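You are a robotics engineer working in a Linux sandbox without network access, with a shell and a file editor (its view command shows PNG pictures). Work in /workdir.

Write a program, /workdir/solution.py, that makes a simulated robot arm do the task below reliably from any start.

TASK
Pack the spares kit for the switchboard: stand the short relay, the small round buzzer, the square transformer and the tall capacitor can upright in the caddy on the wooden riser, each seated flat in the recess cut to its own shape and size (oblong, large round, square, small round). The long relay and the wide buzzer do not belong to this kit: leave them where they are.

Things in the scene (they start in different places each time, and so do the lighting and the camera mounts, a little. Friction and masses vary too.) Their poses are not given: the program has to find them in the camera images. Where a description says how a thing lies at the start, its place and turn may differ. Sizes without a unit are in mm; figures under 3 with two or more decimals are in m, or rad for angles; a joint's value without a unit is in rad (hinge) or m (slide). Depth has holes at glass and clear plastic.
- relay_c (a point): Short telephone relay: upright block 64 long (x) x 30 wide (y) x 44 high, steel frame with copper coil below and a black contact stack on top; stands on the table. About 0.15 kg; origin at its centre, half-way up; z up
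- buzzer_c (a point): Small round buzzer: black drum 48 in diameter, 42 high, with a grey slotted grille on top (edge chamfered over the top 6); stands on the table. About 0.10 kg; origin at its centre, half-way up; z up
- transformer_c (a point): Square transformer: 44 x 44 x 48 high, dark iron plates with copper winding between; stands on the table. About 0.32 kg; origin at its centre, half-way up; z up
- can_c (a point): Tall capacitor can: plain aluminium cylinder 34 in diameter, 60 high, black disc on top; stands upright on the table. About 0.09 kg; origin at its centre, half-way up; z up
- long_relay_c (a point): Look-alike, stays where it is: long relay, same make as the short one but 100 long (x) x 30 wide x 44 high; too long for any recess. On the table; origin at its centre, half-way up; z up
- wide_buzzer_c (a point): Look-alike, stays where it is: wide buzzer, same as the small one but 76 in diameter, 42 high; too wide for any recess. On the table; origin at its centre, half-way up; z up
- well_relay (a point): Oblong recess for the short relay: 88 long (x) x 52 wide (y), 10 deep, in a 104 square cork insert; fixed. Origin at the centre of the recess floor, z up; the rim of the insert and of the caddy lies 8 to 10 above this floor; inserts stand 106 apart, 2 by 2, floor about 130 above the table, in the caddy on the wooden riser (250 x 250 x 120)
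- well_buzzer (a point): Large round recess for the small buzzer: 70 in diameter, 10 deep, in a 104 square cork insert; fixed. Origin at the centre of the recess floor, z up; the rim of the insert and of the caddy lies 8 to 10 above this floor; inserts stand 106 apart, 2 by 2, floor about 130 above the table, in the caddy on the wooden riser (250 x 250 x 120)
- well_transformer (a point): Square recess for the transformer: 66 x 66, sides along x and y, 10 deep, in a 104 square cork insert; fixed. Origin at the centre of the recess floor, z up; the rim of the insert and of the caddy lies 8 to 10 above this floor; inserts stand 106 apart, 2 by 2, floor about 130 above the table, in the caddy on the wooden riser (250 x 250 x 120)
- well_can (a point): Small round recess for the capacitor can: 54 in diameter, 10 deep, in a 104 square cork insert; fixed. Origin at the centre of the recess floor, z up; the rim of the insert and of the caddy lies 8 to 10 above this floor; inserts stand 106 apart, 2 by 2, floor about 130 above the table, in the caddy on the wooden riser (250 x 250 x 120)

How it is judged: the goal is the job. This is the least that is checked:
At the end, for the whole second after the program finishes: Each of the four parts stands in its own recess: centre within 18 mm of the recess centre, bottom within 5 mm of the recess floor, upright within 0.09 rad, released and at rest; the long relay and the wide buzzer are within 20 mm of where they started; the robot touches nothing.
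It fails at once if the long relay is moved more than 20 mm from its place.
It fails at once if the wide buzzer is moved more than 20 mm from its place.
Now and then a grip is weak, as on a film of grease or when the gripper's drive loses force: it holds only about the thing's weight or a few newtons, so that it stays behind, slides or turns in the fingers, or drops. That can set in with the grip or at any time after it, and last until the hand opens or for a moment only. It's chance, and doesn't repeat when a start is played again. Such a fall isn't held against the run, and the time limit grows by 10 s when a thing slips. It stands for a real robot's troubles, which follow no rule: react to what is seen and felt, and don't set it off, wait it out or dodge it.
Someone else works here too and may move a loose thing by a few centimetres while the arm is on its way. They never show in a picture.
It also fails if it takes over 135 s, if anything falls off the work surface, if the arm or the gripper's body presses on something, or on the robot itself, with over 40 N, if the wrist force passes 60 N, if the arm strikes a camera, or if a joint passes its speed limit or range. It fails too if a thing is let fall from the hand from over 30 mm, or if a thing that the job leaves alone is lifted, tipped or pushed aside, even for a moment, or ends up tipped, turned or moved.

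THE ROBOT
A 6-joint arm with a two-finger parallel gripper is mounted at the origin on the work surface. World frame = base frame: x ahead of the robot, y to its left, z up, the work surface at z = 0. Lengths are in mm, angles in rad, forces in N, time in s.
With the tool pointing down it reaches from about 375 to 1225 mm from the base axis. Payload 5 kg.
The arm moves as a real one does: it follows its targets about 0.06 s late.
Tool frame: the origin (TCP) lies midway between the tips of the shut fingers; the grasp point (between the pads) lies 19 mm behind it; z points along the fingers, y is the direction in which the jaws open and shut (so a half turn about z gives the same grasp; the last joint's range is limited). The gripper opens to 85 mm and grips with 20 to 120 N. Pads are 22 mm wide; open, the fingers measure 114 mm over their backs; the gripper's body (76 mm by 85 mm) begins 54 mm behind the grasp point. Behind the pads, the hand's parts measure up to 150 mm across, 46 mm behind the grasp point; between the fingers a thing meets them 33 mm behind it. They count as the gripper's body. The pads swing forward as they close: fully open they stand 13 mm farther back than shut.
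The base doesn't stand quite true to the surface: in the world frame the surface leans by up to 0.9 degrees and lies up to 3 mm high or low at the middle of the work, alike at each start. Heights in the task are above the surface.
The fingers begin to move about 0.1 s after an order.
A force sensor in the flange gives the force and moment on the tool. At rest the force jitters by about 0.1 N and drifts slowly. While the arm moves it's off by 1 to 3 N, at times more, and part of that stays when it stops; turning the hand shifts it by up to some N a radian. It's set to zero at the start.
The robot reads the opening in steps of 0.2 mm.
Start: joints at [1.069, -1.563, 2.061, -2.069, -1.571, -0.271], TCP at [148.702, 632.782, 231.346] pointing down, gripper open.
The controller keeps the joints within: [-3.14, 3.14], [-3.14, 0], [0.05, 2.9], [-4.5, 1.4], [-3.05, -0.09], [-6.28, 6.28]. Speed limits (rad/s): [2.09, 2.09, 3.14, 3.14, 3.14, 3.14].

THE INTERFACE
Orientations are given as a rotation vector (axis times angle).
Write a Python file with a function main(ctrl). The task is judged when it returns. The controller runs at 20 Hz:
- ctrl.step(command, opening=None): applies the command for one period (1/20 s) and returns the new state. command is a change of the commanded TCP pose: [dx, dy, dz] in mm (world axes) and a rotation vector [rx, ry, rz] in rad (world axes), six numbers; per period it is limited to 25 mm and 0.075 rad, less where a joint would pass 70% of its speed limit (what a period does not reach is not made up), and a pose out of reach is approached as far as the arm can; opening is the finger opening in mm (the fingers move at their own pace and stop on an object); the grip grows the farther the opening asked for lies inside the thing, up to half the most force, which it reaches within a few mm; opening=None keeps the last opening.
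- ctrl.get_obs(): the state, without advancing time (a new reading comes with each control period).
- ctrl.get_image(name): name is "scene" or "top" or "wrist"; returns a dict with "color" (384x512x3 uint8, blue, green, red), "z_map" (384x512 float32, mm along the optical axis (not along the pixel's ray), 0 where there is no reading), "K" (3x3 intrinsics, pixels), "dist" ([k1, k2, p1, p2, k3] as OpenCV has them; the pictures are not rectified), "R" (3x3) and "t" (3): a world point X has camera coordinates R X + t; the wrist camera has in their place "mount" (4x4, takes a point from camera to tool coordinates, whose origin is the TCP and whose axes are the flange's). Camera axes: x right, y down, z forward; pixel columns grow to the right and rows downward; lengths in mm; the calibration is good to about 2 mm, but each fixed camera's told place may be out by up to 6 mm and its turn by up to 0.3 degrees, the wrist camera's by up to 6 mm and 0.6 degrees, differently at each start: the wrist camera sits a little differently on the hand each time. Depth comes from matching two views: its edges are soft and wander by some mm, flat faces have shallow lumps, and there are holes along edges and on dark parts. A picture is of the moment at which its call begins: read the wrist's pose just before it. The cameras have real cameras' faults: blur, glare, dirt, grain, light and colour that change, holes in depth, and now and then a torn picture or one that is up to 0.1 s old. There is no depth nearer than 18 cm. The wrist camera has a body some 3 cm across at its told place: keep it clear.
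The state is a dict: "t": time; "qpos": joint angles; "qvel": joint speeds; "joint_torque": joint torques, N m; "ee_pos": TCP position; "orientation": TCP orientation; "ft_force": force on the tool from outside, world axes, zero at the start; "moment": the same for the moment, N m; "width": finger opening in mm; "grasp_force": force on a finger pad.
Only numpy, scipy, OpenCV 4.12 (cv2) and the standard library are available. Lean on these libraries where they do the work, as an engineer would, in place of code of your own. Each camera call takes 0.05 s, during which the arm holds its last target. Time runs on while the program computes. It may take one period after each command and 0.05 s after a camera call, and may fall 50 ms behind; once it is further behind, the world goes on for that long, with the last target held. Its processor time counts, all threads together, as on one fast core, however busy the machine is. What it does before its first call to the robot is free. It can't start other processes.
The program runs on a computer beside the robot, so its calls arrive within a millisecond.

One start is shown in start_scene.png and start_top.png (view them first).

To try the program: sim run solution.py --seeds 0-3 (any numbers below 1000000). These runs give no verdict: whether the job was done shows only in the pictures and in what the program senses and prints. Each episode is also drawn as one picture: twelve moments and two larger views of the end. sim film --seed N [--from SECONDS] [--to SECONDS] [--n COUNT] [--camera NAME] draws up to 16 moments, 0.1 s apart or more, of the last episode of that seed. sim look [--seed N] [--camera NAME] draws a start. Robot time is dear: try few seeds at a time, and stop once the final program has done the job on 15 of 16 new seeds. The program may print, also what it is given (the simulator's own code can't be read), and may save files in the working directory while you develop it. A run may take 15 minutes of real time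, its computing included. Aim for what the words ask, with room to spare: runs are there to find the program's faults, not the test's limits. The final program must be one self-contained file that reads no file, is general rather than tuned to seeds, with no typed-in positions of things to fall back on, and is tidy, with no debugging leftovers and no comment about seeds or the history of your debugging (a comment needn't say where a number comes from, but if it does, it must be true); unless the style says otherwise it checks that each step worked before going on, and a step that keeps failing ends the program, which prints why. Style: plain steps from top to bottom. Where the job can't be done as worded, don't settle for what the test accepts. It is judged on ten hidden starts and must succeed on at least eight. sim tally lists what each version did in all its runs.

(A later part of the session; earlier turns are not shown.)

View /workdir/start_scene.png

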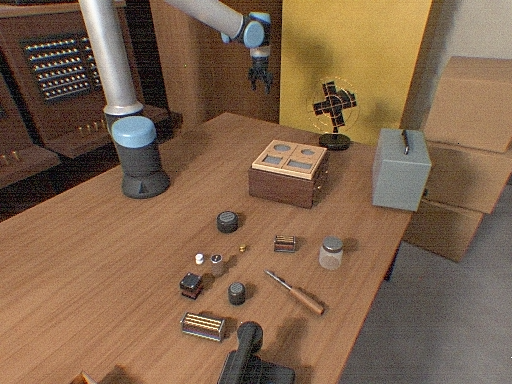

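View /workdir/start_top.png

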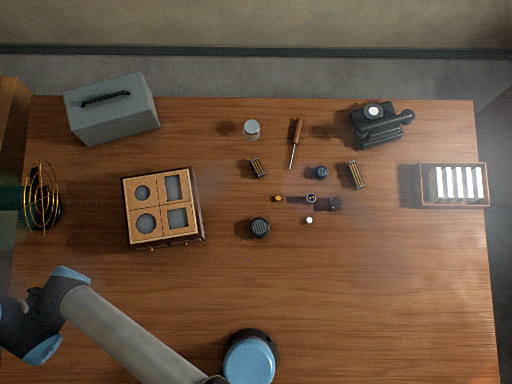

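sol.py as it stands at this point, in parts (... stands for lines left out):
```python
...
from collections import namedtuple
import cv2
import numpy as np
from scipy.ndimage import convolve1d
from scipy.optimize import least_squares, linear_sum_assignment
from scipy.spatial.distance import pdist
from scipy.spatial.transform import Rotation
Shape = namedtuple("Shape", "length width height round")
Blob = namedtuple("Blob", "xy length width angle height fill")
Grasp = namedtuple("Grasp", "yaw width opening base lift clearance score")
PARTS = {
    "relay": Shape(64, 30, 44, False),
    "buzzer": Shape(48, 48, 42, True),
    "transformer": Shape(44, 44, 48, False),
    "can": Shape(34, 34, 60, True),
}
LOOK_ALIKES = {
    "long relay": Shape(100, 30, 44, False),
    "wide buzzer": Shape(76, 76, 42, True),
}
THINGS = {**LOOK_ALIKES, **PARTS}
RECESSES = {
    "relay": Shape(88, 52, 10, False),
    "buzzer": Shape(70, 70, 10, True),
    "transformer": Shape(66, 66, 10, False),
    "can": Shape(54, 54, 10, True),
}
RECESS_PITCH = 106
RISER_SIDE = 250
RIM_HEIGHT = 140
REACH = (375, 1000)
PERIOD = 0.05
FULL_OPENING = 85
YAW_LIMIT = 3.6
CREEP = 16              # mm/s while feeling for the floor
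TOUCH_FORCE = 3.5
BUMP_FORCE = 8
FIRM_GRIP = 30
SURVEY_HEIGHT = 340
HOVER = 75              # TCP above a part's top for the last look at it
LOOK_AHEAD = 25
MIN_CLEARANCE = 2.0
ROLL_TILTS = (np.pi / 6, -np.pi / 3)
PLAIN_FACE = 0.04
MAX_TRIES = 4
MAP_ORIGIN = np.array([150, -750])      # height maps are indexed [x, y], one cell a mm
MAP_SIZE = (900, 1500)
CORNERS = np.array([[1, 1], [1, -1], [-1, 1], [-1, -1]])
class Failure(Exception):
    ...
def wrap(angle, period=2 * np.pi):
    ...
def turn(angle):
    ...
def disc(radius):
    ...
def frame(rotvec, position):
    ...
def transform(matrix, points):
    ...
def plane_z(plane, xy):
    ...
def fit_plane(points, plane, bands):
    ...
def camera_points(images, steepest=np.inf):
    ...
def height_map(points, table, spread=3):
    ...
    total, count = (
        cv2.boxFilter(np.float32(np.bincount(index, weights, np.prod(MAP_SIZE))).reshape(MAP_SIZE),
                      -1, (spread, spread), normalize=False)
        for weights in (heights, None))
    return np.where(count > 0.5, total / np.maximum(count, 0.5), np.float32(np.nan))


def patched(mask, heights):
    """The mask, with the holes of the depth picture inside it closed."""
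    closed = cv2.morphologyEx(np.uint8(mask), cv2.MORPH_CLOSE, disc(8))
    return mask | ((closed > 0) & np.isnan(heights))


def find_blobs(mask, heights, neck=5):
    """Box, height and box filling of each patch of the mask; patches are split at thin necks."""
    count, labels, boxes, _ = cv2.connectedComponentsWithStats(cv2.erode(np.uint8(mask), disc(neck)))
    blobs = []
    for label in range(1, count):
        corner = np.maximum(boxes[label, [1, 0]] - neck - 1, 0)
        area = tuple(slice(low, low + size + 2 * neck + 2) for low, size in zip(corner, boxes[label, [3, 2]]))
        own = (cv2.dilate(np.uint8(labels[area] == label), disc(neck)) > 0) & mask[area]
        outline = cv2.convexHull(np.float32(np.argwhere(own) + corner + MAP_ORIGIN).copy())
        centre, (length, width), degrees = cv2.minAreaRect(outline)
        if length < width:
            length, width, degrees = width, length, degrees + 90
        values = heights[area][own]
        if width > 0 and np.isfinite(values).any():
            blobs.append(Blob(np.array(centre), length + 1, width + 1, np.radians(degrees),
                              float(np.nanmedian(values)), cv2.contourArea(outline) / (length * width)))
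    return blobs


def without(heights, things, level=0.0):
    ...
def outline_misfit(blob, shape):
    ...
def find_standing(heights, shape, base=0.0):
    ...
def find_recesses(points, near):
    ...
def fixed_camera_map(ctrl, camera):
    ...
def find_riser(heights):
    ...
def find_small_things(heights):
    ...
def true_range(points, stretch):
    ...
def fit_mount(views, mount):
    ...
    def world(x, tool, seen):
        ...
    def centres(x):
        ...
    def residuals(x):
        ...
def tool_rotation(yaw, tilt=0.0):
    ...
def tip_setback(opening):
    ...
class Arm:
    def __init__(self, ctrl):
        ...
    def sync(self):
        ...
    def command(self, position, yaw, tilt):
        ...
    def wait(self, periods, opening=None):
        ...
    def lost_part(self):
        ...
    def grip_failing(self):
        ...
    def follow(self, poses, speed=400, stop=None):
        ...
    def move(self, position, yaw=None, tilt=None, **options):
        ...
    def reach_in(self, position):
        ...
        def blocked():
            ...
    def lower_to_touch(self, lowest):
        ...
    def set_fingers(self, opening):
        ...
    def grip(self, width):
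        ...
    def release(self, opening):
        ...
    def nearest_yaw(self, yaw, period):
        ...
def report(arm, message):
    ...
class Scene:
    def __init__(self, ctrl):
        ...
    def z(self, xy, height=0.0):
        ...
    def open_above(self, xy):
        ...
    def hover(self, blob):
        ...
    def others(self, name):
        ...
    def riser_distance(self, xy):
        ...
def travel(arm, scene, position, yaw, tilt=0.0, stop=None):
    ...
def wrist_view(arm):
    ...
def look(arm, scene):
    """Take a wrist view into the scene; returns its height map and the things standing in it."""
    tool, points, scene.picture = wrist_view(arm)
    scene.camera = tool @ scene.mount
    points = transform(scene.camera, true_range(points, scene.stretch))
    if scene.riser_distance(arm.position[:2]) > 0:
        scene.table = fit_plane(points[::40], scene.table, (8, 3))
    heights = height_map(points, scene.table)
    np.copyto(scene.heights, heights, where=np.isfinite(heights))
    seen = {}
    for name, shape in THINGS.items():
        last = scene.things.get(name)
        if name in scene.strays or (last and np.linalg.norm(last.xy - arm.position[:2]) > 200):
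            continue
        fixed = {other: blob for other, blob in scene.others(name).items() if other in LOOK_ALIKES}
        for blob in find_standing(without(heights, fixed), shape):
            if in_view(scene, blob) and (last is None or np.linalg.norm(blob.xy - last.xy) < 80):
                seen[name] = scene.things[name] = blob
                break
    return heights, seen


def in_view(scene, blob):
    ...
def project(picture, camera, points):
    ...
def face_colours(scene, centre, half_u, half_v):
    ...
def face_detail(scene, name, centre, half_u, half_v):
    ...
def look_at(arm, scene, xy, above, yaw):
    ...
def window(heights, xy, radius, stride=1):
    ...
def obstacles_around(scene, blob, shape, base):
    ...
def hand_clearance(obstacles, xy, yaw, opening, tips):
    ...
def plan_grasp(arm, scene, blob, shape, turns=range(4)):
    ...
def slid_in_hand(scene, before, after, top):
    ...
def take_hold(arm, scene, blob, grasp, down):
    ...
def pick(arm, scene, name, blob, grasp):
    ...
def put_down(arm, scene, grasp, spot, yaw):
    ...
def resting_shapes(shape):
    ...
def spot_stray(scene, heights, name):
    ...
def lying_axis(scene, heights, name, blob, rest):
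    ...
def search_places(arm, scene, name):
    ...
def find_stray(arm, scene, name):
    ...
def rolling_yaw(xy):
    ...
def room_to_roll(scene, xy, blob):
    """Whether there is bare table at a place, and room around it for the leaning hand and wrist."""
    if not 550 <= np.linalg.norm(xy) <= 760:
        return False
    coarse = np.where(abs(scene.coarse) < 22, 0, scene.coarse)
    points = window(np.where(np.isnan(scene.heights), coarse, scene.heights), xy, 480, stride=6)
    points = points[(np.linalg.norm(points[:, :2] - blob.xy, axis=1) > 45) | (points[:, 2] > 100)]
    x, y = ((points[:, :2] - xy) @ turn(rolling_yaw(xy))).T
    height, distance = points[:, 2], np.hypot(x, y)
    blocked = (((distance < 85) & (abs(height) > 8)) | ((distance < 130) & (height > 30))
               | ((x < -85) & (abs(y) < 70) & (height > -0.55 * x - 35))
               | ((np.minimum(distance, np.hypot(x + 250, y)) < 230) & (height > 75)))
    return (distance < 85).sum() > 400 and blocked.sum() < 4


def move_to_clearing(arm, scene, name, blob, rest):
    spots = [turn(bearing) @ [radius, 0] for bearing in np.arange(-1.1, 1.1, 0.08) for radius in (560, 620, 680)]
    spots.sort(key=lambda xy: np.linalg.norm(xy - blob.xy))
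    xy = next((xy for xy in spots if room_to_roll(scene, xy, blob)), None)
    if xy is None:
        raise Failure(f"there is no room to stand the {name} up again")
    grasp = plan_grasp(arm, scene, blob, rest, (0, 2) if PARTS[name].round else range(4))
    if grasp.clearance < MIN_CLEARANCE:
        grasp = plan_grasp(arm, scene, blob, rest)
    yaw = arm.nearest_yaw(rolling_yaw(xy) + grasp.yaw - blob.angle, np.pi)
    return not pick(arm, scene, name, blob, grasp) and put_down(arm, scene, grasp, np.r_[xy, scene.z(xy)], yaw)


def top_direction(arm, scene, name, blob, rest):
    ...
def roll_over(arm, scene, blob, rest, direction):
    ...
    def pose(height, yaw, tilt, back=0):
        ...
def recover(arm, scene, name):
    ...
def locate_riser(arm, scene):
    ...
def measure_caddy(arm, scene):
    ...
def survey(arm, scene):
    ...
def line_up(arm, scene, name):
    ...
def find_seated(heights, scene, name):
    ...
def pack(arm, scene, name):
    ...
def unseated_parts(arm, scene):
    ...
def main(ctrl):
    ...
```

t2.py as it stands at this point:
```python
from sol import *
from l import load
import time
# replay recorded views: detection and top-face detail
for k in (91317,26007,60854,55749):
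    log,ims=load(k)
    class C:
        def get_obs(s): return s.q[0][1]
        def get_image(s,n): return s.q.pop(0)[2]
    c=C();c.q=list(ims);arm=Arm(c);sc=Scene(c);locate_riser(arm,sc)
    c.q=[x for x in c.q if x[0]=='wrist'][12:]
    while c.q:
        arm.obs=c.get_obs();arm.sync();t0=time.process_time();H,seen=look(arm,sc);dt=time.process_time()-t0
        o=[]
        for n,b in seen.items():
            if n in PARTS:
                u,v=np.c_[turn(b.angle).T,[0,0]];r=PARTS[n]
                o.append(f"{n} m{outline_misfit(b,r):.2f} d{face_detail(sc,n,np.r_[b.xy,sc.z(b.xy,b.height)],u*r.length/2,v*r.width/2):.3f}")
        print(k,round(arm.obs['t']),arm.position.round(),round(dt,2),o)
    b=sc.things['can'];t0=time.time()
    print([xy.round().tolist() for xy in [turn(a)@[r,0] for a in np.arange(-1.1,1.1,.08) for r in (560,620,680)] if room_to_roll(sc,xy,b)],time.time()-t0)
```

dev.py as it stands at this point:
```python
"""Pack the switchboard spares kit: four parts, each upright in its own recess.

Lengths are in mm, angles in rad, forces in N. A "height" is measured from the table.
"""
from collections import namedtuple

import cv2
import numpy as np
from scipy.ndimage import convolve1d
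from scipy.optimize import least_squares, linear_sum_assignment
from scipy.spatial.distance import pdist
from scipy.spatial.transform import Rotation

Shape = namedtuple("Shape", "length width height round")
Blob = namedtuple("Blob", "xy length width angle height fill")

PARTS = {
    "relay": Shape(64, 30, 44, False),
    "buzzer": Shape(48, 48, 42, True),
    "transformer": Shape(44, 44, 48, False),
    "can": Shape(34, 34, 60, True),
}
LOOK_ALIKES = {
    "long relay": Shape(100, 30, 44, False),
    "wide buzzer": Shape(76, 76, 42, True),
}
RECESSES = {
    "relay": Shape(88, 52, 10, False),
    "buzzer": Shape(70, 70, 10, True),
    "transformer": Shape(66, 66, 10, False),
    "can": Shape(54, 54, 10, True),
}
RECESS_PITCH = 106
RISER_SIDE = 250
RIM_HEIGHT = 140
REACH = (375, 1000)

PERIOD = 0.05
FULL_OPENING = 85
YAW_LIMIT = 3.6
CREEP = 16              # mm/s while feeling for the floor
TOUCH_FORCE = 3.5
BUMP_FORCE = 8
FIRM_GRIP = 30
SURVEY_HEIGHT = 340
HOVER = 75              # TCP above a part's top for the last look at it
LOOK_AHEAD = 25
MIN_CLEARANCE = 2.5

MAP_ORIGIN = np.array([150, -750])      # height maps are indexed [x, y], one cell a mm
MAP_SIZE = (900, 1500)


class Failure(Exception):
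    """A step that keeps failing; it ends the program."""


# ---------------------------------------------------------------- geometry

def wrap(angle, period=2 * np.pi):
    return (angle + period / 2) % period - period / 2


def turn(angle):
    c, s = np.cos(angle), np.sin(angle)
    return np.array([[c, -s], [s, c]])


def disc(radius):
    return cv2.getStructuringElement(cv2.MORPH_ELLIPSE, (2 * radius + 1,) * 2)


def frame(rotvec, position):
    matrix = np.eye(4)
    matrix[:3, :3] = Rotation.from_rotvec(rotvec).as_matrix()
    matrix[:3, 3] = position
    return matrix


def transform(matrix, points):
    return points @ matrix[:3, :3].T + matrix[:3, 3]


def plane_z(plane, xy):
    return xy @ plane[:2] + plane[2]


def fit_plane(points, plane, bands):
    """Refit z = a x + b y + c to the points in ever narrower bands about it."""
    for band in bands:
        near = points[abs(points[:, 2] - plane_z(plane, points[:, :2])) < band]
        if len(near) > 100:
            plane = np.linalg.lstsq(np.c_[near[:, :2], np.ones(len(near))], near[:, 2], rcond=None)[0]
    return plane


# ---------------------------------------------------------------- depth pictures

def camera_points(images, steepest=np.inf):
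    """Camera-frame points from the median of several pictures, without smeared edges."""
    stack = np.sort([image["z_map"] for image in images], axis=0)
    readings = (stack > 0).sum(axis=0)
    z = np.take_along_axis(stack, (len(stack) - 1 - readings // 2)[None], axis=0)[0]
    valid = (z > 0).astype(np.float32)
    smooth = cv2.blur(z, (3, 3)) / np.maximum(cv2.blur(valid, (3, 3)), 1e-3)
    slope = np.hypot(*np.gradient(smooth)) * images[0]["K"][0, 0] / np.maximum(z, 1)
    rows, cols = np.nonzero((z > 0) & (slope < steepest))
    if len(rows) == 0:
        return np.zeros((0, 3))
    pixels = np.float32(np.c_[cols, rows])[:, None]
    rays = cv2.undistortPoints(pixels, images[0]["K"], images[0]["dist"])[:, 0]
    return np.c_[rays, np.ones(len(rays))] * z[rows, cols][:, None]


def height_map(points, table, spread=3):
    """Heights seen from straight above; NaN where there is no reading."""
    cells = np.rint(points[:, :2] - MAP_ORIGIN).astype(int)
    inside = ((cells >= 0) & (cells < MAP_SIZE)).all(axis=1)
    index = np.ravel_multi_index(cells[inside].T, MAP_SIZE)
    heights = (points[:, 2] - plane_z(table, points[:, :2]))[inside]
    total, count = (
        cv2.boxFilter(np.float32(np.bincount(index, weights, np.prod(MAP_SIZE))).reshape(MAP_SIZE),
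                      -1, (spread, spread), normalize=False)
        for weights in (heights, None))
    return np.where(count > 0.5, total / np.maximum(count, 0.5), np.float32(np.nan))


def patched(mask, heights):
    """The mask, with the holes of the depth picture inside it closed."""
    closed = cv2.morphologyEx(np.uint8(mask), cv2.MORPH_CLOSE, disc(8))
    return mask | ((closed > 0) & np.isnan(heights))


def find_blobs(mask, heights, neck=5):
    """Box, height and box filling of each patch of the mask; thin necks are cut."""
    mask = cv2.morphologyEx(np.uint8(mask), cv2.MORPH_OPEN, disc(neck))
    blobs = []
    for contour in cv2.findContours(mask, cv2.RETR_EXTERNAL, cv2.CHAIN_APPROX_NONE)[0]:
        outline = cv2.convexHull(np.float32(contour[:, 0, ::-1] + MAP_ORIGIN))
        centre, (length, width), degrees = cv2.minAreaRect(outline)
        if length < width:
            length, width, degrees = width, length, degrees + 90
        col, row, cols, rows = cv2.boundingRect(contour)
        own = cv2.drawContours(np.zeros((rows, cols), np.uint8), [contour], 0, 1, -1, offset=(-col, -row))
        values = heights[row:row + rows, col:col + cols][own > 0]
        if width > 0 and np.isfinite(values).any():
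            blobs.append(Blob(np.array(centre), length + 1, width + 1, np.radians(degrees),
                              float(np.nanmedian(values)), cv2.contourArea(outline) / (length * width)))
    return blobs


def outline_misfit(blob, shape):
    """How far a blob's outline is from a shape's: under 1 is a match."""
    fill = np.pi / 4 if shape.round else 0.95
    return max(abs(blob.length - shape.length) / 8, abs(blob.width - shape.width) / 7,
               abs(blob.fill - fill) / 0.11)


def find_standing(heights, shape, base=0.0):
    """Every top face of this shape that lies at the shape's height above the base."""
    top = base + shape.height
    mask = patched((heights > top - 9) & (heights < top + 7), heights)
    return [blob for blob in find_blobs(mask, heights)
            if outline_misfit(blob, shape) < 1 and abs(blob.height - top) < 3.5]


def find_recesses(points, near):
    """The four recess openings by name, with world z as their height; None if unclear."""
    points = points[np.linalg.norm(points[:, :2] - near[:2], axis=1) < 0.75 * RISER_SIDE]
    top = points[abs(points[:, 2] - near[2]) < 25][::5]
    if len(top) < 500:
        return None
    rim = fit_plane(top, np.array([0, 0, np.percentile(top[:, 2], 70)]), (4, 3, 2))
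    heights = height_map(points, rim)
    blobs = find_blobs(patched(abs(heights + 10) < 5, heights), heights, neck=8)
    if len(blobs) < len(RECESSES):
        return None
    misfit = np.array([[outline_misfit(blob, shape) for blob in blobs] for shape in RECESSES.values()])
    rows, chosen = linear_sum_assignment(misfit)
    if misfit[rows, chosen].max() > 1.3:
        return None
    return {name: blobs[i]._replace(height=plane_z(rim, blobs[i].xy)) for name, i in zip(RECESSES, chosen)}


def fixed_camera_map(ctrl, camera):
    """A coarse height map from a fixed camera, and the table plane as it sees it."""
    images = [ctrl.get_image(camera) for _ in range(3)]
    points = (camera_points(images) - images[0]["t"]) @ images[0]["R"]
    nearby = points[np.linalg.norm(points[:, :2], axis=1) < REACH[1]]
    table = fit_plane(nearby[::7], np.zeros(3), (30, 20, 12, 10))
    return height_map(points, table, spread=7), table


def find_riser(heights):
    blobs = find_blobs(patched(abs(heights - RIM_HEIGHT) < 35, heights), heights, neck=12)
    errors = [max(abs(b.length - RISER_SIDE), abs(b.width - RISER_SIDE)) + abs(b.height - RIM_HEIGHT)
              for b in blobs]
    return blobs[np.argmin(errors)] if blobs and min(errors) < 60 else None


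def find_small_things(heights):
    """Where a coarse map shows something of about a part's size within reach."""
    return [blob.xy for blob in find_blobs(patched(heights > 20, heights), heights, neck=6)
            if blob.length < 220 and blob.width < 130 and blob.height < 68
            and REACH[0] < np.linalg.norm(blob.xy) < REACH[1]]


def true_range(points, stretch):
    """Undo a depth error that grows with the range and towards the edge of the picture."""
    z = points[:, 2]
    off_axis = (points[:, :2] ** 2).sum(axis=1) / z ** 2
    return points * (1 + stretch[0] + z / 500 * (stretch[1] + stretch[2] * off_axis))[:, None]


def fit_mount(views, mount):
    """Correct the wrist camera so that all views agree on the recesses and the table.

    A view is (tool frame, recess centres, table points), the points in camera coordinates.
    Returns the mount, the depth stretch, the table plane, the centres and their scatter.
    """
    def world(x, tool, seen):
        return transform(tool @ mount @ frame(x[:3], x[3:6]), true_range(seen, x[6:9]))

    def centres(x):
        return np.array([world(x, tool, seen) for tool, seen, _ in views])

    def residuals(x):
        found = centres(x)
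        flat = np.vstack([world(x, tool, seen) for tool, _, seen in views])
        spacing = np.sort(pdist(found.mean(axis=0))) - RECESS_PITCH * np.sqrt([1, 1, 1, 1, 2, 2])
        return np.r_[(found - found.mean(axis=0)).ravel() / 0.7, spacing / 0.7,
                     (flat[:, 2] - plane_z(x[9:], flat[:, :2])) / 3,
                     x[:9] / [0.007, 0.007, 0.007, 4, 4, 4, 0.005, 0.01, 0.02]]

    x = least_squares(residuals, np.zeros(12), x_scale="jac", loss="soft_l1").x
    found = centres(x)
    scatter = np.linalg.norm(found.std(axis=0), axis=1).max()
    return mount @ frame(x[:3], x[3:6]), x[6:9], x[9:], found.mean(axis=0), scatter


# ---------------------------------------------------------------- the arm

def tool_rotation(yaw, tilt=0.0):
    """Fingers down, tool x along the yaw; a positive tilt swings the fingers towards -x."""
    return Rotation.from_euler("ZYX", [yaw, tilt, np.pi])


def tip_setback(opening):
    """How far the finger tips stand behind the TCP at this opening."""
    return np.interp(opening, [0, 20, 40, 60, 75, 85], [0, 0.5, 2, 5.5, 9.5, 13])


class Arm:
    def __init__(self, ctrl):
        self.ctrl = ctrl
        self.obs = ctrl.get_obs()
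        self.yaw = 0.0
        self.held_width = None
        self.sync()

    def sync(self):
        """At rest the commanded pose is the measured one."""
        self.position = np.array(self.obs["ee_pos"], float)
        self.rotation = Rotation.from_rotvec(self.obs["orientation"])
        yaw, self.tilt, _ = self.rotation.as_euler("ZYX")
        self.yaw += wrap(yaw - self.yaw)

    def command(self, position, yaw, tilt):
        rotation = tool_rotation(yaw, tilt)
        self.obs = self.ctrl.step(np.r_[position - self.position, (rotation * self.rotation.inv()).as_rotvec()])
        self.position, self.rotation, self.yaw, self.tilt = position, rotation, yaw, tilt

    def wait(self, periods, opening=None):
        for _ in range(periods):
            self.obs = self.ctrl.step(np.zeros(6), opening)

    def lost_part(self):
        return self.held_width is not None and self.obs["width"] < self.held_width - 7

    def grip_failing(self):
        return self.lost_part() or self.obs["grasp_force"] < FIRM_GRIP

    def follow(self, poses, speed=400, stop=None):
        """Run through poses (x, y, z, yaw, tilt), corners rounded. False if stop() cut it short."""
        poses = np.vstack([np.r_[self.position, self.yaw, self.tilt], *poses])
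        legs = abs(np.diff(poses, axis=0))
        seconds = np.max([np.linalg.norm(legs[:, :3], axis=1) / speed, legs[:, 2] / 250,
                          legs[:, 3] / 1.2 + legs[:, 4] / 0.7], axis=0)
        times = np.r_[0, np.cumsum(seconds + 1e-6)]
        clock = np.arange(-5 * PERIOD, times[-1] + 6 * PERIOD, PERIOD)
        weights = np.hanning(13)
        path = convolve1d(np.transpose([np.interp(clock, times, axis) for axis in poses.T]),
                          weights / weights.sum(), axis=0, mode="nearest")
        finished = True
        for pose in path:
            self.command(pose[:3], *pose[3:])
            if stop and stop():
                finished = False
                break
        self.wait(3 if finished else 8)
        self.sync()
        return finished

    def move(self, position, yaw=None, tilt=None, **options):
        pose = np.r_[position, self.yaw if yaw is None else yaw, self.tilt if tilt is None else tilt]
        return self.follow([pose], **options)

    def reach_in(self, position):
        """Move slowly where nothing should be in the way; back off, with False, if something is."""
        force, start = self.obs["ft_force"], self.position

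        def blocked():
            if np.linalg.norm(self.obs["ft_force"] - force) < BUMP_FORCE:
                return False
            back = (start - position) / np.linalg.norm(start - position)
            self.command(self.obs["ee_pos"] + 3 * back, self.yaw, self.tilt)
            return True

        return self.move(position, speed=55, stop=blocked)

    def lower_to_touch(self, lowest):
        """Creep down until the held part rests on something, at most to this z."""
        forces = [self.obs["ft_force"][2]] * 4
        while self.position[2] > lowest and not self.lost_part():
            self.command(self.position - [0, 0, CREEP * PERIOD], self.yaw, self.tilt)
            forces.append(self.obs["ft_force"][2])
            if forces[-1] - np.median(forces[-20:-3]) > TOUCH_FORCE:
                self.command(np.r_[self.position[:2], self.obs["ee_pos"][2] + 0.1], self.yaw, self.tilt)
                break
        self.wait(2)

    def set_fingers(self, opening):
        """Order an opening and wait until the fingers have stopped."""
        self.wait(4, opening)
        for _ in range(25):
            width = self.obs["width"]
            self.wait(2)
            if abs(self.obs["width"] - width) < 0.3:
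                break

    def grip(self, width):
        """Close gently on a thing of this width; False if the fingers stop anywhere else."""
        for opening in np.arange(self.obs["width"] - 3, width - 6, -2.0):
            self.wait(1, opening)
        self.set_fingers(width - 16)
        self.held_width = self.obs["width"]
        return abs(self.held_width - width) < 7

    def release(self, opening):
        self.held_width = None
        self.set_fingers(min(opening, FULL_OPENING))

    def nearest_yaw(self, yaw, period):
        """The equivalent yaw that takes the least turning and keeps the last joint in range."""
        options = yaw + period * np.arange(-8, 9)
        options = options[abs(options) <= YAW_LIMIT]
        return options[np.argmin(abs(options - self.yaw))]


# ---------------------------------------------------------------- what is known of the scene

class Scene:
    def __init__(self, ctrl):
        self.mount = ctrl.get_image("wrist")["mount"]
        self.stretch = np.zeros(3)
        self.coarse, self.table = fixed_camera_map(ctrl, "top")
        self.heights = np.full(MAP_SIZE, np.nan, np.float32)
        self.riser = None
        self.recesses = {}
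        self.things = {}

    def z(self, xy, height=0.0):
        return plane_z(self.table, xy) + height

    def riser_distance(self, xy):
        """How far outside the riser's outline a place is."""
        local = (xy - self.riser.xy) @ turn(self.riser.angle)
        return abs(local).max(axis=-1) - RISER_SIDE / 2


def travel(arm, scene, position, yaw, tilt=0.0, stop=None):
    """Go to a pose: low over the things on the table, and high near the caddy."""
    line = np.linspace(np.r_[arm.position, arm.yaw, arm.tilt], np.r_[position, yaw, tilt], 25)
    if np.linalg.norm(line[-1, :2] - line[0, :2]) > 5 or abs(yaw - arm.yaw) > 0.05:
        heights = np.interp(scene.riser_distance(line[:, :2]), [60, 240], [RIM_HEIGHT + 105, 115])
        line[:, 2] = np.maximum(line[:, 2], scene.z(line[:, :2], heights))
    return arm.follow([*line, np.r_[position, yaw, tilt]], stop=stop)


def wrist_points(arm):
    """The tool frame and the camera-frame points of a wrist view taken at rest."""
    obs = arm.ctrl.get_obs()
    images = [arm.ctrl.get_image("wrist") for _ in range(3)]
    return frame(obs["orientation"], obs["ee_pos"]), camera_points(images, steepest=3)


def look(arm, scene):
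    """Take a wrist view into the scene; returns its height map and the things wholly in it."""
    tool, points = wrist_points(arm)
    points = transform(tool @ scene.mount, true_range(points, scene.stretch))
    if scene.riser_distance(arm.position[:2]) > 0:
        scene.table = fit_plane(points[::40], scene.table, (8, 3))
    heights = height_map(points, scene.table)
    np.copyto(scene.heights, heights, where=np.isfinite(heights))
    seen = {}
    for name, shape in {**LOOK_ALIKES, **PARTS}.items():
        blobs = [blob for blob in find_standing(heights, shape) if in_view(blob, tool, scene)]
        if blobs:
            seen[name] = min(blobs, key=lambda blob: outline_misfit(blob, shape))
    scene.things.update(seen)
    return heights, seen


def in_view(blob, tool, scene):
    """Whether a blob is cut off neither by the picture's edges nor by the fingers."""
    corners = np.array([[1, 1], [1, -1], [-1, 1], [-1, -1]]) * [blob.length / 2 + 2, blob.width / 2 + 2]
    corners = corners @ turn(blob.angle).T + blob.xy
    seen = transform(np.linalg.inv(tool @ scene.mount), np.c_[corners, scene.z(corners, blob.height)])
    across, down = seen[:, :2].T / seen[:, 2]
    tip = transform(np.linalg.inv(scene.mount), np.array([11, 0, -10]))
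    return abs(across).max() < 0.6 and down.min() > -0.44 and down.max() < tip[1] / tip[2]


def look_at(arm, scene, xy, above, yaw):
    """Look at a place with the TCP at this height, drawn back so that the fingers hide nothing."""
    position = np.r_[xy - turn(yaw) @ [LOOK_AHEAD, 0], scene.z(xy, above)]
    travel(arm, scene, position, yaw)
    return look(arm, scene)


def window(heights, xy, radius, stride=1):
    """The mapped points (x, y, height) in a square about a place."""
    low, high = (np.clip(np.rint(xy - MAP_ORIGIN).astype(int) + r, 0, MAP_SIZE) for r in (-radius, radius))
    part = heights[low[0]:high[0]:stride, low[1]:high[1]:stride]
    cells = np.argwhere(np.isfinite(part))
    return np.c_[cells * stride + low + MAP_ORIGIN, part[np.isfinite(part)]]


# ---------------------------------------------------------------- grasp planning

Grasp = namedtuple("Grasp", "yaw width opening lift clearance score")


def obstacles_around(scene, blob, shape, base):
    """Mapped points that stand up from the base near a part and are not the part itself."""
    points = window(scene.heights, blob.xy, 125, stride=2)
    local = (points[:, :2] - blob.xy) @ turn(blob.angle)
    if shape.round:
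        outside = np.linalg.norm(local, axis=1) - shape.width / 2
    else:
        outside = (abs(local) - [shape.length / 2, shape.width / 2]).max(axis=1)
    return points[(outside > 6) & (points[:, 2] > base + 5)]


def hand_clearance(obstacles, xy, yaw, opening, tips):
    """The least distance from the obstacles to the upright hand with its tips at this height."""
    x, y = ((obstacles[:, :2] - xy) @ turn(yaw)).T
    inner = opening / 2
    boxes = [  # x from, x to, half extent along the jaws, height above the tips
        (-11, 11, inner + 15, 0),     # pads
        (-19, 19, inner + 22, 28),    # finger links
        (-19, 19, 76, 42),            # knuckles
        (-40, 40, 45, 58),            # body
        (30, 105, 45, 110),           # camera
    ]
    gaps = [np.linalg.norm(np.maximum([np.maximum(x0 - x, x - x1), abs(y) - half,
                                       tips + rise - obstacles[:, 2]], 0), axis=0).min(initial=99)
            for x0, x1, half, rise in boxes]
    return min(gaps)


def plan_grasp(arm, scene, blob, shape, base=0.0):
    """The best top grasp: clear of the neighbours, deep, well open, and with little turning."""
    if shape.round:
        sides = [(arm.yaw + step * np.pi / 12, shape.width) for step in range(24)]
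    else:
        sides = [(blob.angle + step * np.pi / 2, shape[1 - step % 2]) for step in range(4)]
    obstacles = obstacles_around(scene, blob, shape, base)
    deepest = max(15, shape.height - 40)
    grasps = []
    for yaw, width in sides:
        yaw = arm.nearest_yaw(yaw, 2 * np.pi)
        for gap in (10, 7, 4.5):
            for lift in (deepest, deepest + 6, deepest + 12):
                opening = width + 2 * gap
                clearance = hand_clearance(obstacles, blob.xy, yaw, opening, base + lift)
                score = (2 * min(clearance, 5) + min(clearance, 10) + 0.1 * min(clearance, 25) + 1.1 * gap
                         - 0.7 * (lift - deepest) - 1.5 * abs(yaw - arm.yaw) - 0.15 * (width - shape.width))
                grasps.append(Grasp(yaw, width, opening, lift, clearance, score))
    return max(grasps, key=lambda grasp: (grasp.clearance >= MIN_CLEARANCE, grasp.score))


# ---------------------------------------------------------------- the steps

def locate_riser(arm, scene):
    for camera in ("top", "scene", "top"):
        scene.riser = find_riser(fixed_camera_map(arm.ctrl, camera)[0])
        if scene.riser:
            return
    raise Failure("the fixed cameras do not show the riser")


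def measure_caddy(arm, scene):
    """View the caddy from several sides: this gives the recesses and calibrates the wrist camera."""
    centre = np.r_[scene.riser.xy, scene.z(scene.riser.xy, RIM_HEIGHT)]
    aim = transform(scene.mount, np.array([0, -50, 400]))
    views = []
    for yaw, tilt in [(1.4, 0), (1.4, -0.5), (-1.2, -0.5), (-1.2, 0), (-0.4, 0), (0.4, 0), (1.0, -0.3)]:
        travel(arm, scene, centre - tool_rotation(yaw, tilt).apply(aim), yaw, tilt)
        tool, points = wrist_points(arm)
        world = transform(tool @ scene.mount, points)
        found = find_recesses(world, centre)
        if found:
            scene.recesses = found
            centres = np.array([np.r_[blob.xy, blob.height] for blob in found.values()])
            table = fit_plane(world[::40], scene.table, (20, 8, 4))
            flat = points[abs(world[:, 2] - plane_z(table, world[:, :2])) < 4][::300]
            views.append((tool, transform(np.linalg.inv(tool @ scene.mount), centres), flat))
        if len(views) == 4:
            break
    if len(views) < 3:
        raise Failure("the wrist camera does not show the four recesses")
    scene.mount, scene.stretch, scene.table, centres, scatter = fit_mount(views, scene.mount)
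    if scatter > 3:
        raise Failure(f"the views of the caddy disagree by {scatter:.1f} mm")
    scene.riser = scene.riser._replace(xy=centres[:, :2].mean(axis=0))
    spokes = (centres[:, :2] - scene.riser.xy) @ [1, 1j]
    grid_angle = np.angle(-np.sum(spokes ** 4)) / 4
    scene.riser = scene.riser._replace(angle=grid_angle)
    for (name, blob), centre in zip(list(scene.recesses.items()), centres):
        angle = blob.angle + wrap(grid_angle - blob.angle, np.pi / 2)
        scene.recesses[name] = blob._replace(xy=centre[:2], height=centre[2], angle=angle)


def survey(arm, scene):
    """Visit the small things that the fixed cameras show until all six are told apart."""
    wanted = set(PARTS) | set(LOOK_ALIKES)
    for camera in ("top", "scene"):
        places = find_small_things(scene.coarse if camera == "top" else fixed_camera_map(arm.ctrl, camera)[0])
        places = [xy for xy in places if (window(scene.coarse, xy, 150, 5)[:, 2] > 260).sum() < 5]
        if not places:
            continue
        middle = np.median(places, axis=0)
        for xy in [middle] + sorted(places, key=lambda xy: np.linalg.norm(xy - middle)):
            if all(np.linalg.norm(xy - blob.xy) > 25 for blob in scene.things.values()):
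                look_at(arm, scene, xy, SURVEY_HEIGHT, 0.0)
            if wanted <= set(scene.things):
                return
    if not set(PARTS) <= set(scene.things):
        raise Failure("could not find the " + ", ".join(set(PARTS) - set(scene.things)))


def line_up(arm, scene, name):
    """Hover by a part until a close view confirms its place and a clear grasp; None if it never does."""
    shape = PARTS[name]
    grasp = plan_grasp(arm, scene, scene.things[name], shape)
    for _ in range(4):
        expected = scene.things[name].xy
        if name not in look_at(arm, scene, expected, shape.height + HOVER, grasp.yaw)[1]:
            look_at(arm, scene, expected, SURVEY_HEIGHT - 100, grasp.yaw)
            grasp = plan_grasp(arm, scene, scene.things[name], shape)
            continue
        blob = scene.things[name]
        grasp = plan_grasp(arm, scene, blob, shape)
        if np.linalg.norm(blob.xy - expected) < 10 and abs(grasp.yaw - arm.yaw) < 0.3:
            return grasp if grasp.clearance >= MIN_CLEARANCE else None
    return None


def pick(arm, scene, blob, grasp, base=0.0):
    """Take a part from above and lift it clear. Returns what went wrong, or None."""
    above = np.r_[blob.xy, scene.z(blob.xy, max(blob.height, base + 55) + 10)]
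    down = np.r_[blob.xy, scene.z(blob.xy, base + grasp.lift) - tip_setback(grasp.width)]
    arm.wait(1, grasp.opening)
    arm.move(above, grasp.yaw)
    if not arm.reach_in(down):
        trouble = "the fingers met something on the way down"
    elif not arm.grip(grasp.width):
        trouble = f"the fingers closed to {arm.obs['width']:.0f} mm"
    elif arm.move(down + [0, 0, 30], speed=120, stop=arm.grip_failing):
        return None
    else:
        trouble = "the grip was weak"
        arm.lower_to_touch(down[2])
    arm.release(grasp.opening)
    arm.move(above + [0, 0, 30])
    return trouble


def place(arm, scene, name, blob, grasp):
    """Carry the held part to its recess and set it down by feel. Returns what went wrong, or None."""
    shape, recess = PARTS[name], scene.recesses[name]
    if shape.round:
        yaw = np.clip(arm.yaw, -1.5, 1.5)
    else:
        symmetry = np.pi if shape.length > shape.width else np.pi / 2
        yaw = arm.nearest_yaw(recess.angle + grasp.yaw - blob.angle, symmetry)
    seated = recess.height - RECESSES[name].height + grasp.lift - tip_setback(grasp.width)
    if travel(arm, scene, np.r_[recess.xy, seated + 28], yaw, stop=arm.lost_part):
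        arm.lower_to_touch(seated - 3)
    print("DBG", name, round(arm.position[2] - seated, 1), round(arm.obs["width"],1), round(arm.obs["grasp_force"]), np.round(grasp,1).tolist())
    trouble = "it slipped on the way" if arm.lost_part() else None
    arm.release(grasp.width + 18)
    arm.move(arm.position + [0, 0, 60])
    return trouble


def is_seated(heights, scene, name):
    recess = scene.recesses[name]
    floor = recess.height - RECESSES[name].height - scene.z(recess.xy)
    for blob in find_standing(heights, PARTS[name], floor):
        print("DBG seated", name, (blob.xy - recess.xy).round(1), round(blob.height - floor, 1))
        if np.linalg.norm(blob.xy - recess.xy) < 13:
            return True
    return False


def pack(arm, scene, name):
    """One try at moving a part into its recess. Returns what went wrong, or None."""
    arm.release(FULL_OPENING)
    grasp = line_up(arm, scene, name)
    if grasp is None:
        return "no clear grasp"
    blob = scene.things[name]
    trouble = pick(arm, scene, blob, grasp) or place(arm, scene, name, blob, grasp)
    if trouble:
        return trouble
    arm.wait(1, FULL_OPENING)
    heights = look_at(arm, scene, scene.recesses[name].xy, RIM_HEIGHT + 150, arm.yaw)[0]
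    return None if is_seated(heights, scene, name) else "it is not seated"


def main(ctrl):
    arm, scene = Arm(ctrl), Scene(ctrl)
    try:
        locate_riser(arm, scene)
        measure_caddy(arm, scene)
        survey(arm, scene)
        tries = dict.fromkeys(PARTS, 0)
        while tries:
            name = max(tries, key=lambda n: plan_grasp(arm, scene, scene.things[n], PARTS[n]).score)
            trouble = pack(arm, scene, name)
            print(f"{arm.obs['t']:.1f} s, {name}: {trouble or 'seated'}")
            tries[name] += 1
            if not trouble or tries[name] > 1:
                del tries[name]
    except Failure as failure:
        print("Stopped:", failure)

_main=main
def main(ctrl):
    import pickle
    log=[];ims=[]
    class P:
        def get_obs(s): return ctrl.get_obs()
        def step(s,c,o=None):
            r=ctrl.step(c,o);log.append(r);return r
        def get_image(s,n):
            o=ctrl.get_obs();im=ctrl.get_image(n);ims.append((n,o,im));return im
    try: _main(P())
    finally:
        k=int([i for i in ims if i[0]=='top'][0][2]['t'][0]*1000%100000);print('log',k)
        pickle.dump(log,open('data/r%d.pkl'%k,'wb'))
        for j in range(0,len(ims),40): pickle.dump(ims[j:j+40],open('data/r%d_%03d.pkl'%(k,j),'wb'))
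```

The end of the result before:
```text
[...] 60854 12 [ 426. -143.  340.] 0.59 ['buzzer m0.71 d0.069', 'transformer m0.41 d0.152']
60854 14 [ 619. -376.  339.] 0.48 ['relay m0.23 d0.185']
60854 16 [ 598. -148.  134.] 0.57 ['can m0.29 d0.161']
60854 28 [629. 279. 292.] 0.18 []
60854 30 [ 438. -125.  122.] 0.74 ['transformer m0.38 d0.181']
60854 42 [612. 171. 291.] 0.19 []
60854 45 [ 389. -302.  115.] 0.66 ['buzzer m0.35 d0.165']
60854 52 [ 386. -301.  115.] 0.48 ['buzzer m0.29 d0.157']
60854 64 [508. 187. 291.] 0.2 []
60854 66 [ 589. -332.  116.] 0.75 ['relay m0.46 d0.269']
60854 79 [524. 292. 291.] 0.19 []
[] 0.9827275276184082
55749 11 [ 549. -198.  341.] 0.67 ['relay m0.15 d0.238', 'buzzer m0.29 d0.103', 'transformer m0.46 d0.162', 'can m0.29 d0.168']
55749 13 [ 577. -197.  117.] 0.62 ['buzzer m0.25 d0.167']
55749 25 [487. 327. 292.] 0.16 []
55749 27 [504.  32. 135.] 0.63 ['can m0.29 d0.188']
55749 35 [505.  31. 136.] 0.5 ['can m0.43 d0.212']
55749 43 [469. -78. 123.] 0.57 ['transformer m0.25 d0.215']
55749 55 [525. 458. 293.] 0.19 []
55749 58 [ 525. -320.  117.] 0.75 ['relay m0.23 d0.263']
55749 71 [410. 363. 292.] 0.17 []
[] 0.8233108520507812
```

```bash
cd /workdir; python3 - <<'E'
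s=open('sol.py').read()
s=s.replace('''def patched(mask, heights):
    """The mask, with the holes of the depth picture inside it closed."""
    closed = cv2.morphologyEx(np.uint8(mask), cv2.MORPH_CLOSE, disc(8))
    return mask | ((closed > 0) & np.isnan(heights))
''','''def morph(mask, operation, radius):
    """A morphological operation with a disc, run only where the mask holds something."""
    result = mask.astype(np.uint8)
    col, row, cols, rows = cv2.boundingRect(result)
    pad = 2 * radius
    area = np.s_[max(row - pad, 0):row + rows + pad, max(col - pad, 0):col + cols + pad]
    result[area] = cv2.morphologyEx(result[area], operation, disc(radius))
    return result


def patched(mask, heights):
    """The mask, with the holes of the depth picture inside it closed."""
    return mask | ((morph(mask, cv2.MORPH_CLOSE, 8) > 0) & np.isnan(heights))
''')
i=s.index("    count, labels, boxes");j=s.index("        outline = cv2.convexHull")
s=s[:i]+'''    blobs = []
    for core in cv2.findContours(morph(mask, cv2.MORPH_ERODE, neck), cv2.RETR_EXTERNAL, cv2.CHAIN_APPROX_NONE)[0]:
        corner = np.maximum(core[:, 0, ::-1].min(axis=0) - neck, 0)
        area = tuple(map(slice, corner, core[:, 0, ::-1].max(axis=0) + neck + 1))
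        own = cv2.drawContours(np.zeros(mask[area].shape, np.uint8), [core - corner[::-1]], 0, 1, -1)
        own = cv2.dilate(own, disc(neck)) > 0
'''+s[j:]
s=s.replace('''    seen = {}
    for name, shape in THINGS.items():''','''    seen = {}
    for name, shape in THINGS.items():''')
open('sol.py','w').write(s)
t=open('t2.py').read()
t=t.replace("        print(k,round","        if len(c.q)<7:print(k,round")
t+='''    H=np.where(np.isnan(sc.heights),sc.coarse,sc.heights)[::2,::2];d=cv2.applyColorMap(np.clip(np.nan_to_num(H+25)/125*255,0,255).astype('u1'),cv2.COLORMAP_TURBO);d[np.isnan(H)]=0;out.append(d)
cv2.imwrite('m.png',np.vstack([np.hstack(out[:2]),np.hstack(out[2:])]))
'''
t=t.replace("import time","import time\nout=[]")
open('t2.py','w').write(t)
E
python3 t2.py
```

View /workdir/m.png

```text
91317 74 [ 547. -226.  118.] 0.41 ['relay m0.41 d0.284']
91317 77 [ 501. -215.  117.] 0.36 ['relay m0.34 d0.282']
91317 89 [571. 266. 291.] 0.27 []
[] 0.7741754055023193
26007 60 [375. 234. 290.] 0.24 []
26007 62 [ 561. -113.  117.] 0.4 ['relay m0.27 d0.411']
26007 74 [489. 332. 292.] 0.23 []
[[293.0, -477.0]] 0.49631476402282715
60854 64 [508. 187. 291.] 0.27 []
60854 66 [ 589. -332.  116.] 0.3 ['relay m0.46 d0.269']
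60854 79 [524. 292. 291.] 0.2 []
[] 0.5303077697753906
55749 55 [525. 458. 293.] 0.25 []
55749 58 [ 525. -320.  117.] 0.4 ['relay m0.23 d0.263']
55749 71 [410. 363. 292.] 0.24 []
[] 0.7551553249359131
```

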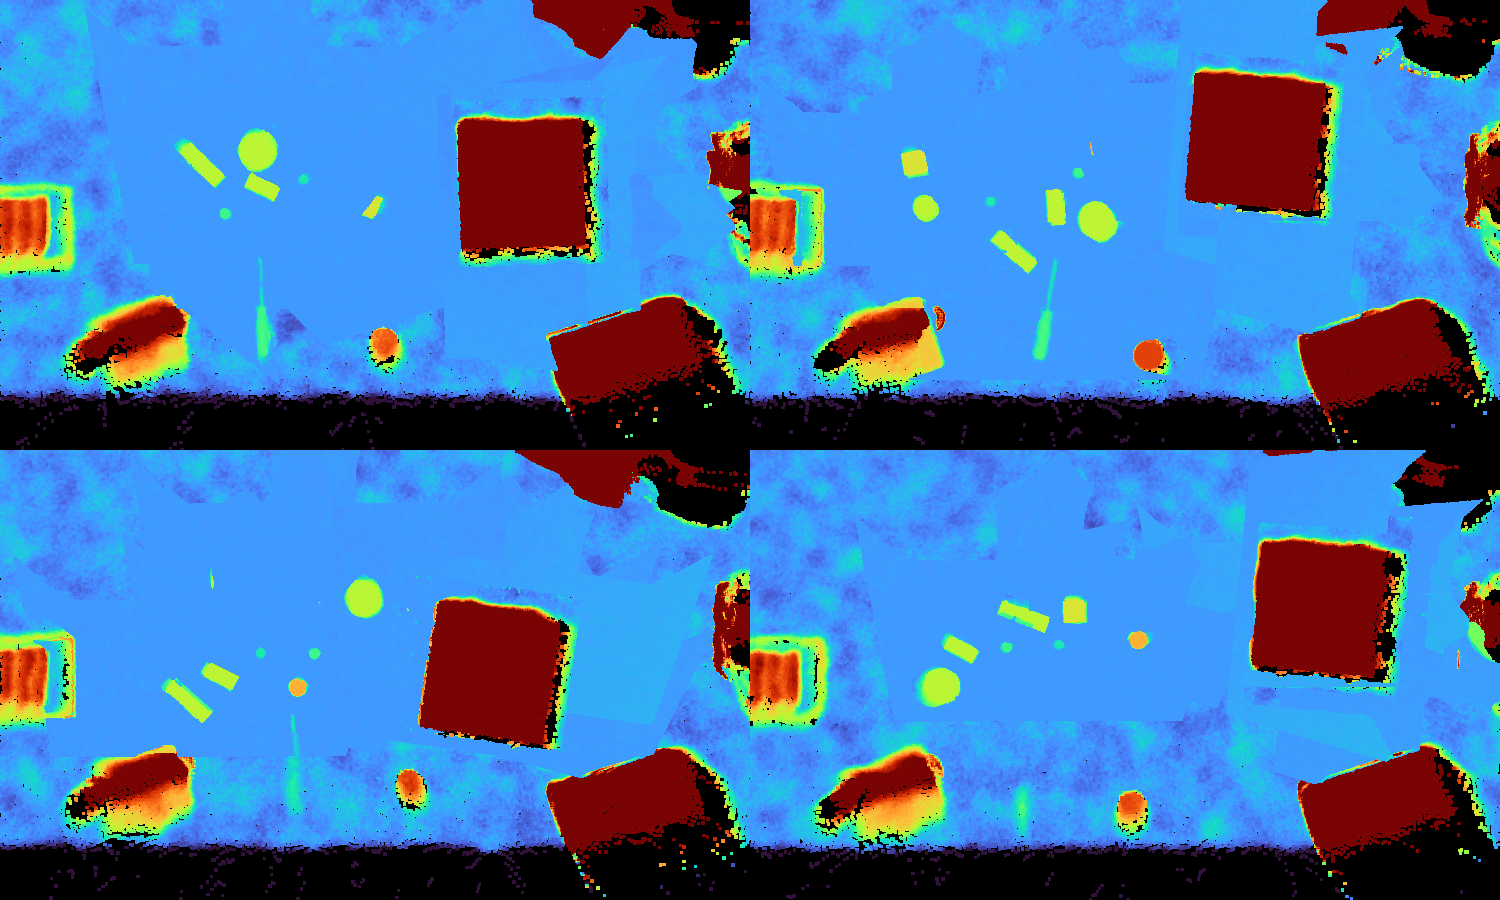

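```bash
cd /workdir; python3 - <<'E'
s=open('sol.py').read()
s=s.replace("""               | ((np.minimum(distance, np.hypot(x + 250, y)) < 230) & (height > 75)))""","""               | ((distance < 170) & (height > 65)) | ((distance < 260) & (height > 125))
               | ((abs(x + 170) < 170) & (abs(y + 55) < 145) & (height > 75)))""")
s=s.replace("np.array([150, -750])","np.array([100, -750])").replace("np.arange(-1.1, 1.1, 0.08)","np.arange(-1.25, 1.25, 0.07)").replace("(560, 620, 680)","(555, 600, 660)").replace("xy, 480, stride=6","xy, 400, stride=6")
open('sol.py','w').write(s)
E
sed -i 's/np.arange(-1.1,1.1,.08) for r in (560,620,680)/np.arange(-1.25,1.25,.07) for r in (555,600,660)/' t2.py; python3 t2.py | grep '^\['
cat > z_drop.py <<'E'

_put=put_down
_st=dict(n=0)
def put_down(arm,scene,grasp,spot,yaw):
    _st['n']+=1
    if _st['n']==1:
        c=arm.ctrl;step=c.step;k=[0]
        def s(cmd,o=None):
            k[0]+=1
            if k[0]==22:o=grasp.width+6
            if k[0]==25:o=grasp.width-16
            return step(cmd,o)
        c.step=s
    return _put(arm,scene,grasp,spot,yaw)
E
cat sol.py z_drop.py z_dev.py > dev.py; sim run dev.py --seeds 4
```

```text
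[[175.0, -527.0], [189.0, -569.0], [208.0, -626.0], [211.0, -513.0], [229.0, -555.0], [247.0, -497.0], [267.0, -537.0], [293.0, -591.0], [281.0, -479.0], [304.0, -517.0], [334.0, -569.0], [314.0, -458.0], [339.0, -495.0], [373.0, -544.0], [410.0, -517.0]] 1.0017929077148438
[[175.0, -527.0], [189.0, -569.0], [208.0, -626.0], [211.0, -513.0], [229.0, -555.0], [247.0, -497.0], [267.0, -537.0], [293.0, -591.0], [281.0, -479.0], [304.0, -517.0], [334.0, -569.0]] 0.7810842990875244
[[175.0, -527.0], [189.0, -569.0], [208.0, -626.0], [211.0, -513.0], [229.0, -555.0], [247.0, -497.0], [267.0, -537.0], [293.0, -591.0], [281.0, -479.0], [304.0, -517.0], [334.0, -569.0], [314.0, -458.0], [339.0, -495.0], [373.0, -544.0], [345.0, -435.0], [373.0, -470.0], [375.0, -410.0], [405.0, -443.0], [402.0, -382.0], [435.0, -413.0]] 0.628464937210083
[[175.0, -527.0], [189.0, -569.0], [208.0, -626.0], [211.0, -513.0], [229.0, -555.0], [247.0, -497.0], [267.0, -537.0], [293.0, -591.0], [281.0, -479.0], [304.0, -517.0], [334.0, -569.0], [314.0, -458.0], [339.0, -495.0], [373.0, -544.0], [345.0, -435.0], [373.0, -470.0], [410.0, -517.0], [375.0, -410.0], [405.0, -443.0], [647.0, -131.0], [654.0, -86.0]] 0.7105798721313477
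seed 4: ran (85.01 s, 1.26 s of it while the program computed)
  peaks (forces smoothed over 0.04 s; joint_speed as a share of its limit): {'wrist_N': 16.99, 'joint_speed': 0.59}
  printed:
    DBG slide 0 1.0 1.0
    DBG put 93.9 18.0 0 [0.0, 34.0, 54.0, 0.0, 20.0, 42.7, 33.5]
     23.9 s  can: it fell on the way
    DBG stray 1.4678324290684293 Blob(xy=array([635.,  43.]), length=31.0, width=29.0, angle=np.float64(3.141592653589793), height=np.float64(63.01418685913086), fill=0.8559523809523809) Shape(length=34, width=34, height=60, round=True)
    DBG stray 0.3432708689720611 Blob(xy=array([635.,  43.]), length=33.0, width=33.0, angle=np.float64(1.5707963267948966), height=np.float64(60.54736328125), fill=0.80810546875) Shape(length=34, width=34, height=60, round=True)
    DBG detail 26.4917 0.15865496
    DBG slide 0 1.0 1.0
    DBG put 0.4 32.8 59 [-1.8, 34.0, 54.0, 0.0, 20.0, 6.7, 25.6]
    DBG seated can [ 1.1 -1.9] 60.0 0.007
     40.1 s  can: seated
    DBG slide 0 1.0 1.0
    DBG put 0.2 46.3 62 [-1.6, 48.0, 68.0, 0.0, 15.0, 18.3, 32.8]
    DBG seated buzzer [1.1 0.4] 41.7 0.008
     54.4 s  buzzer: seated
    DBG slide 0 1.0 1.0
    DBG put -0.4 43.4 61 [-2.3, 44.0, 64.0, 0.0, 15.0, 17.1, 32.7]
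    DBG seated transformer [ 0.9 -0.7] 47.5 0.008
     67.9 s  transformer: seated
    DBG slide 0 1.0 1.0
    DBG put 0.2 29.2 59 [-2.0, 30.0, 50.0, 0.0, 15.0, 13.3, 32.3]
    DBG seated relay [ 0.6 -1. ] 42.1 0.015
     81.9 s  relay: seated
    DBG seated relay [ 0.8 -0.1] 42.7 0.011
    DBG seated buzzer [0.6 0.4] 42.5 0.009
    DBG seated transformer [ 0.3 -0.7] 48.2 0.014
    DBG seated can [ 0.8 -2.2] 60.6 0.023
     83.3 s  all four parts are seated
    log 60854
seed 4 drawn, picture: /workdir/pics/film_14_4.png
1 run
```

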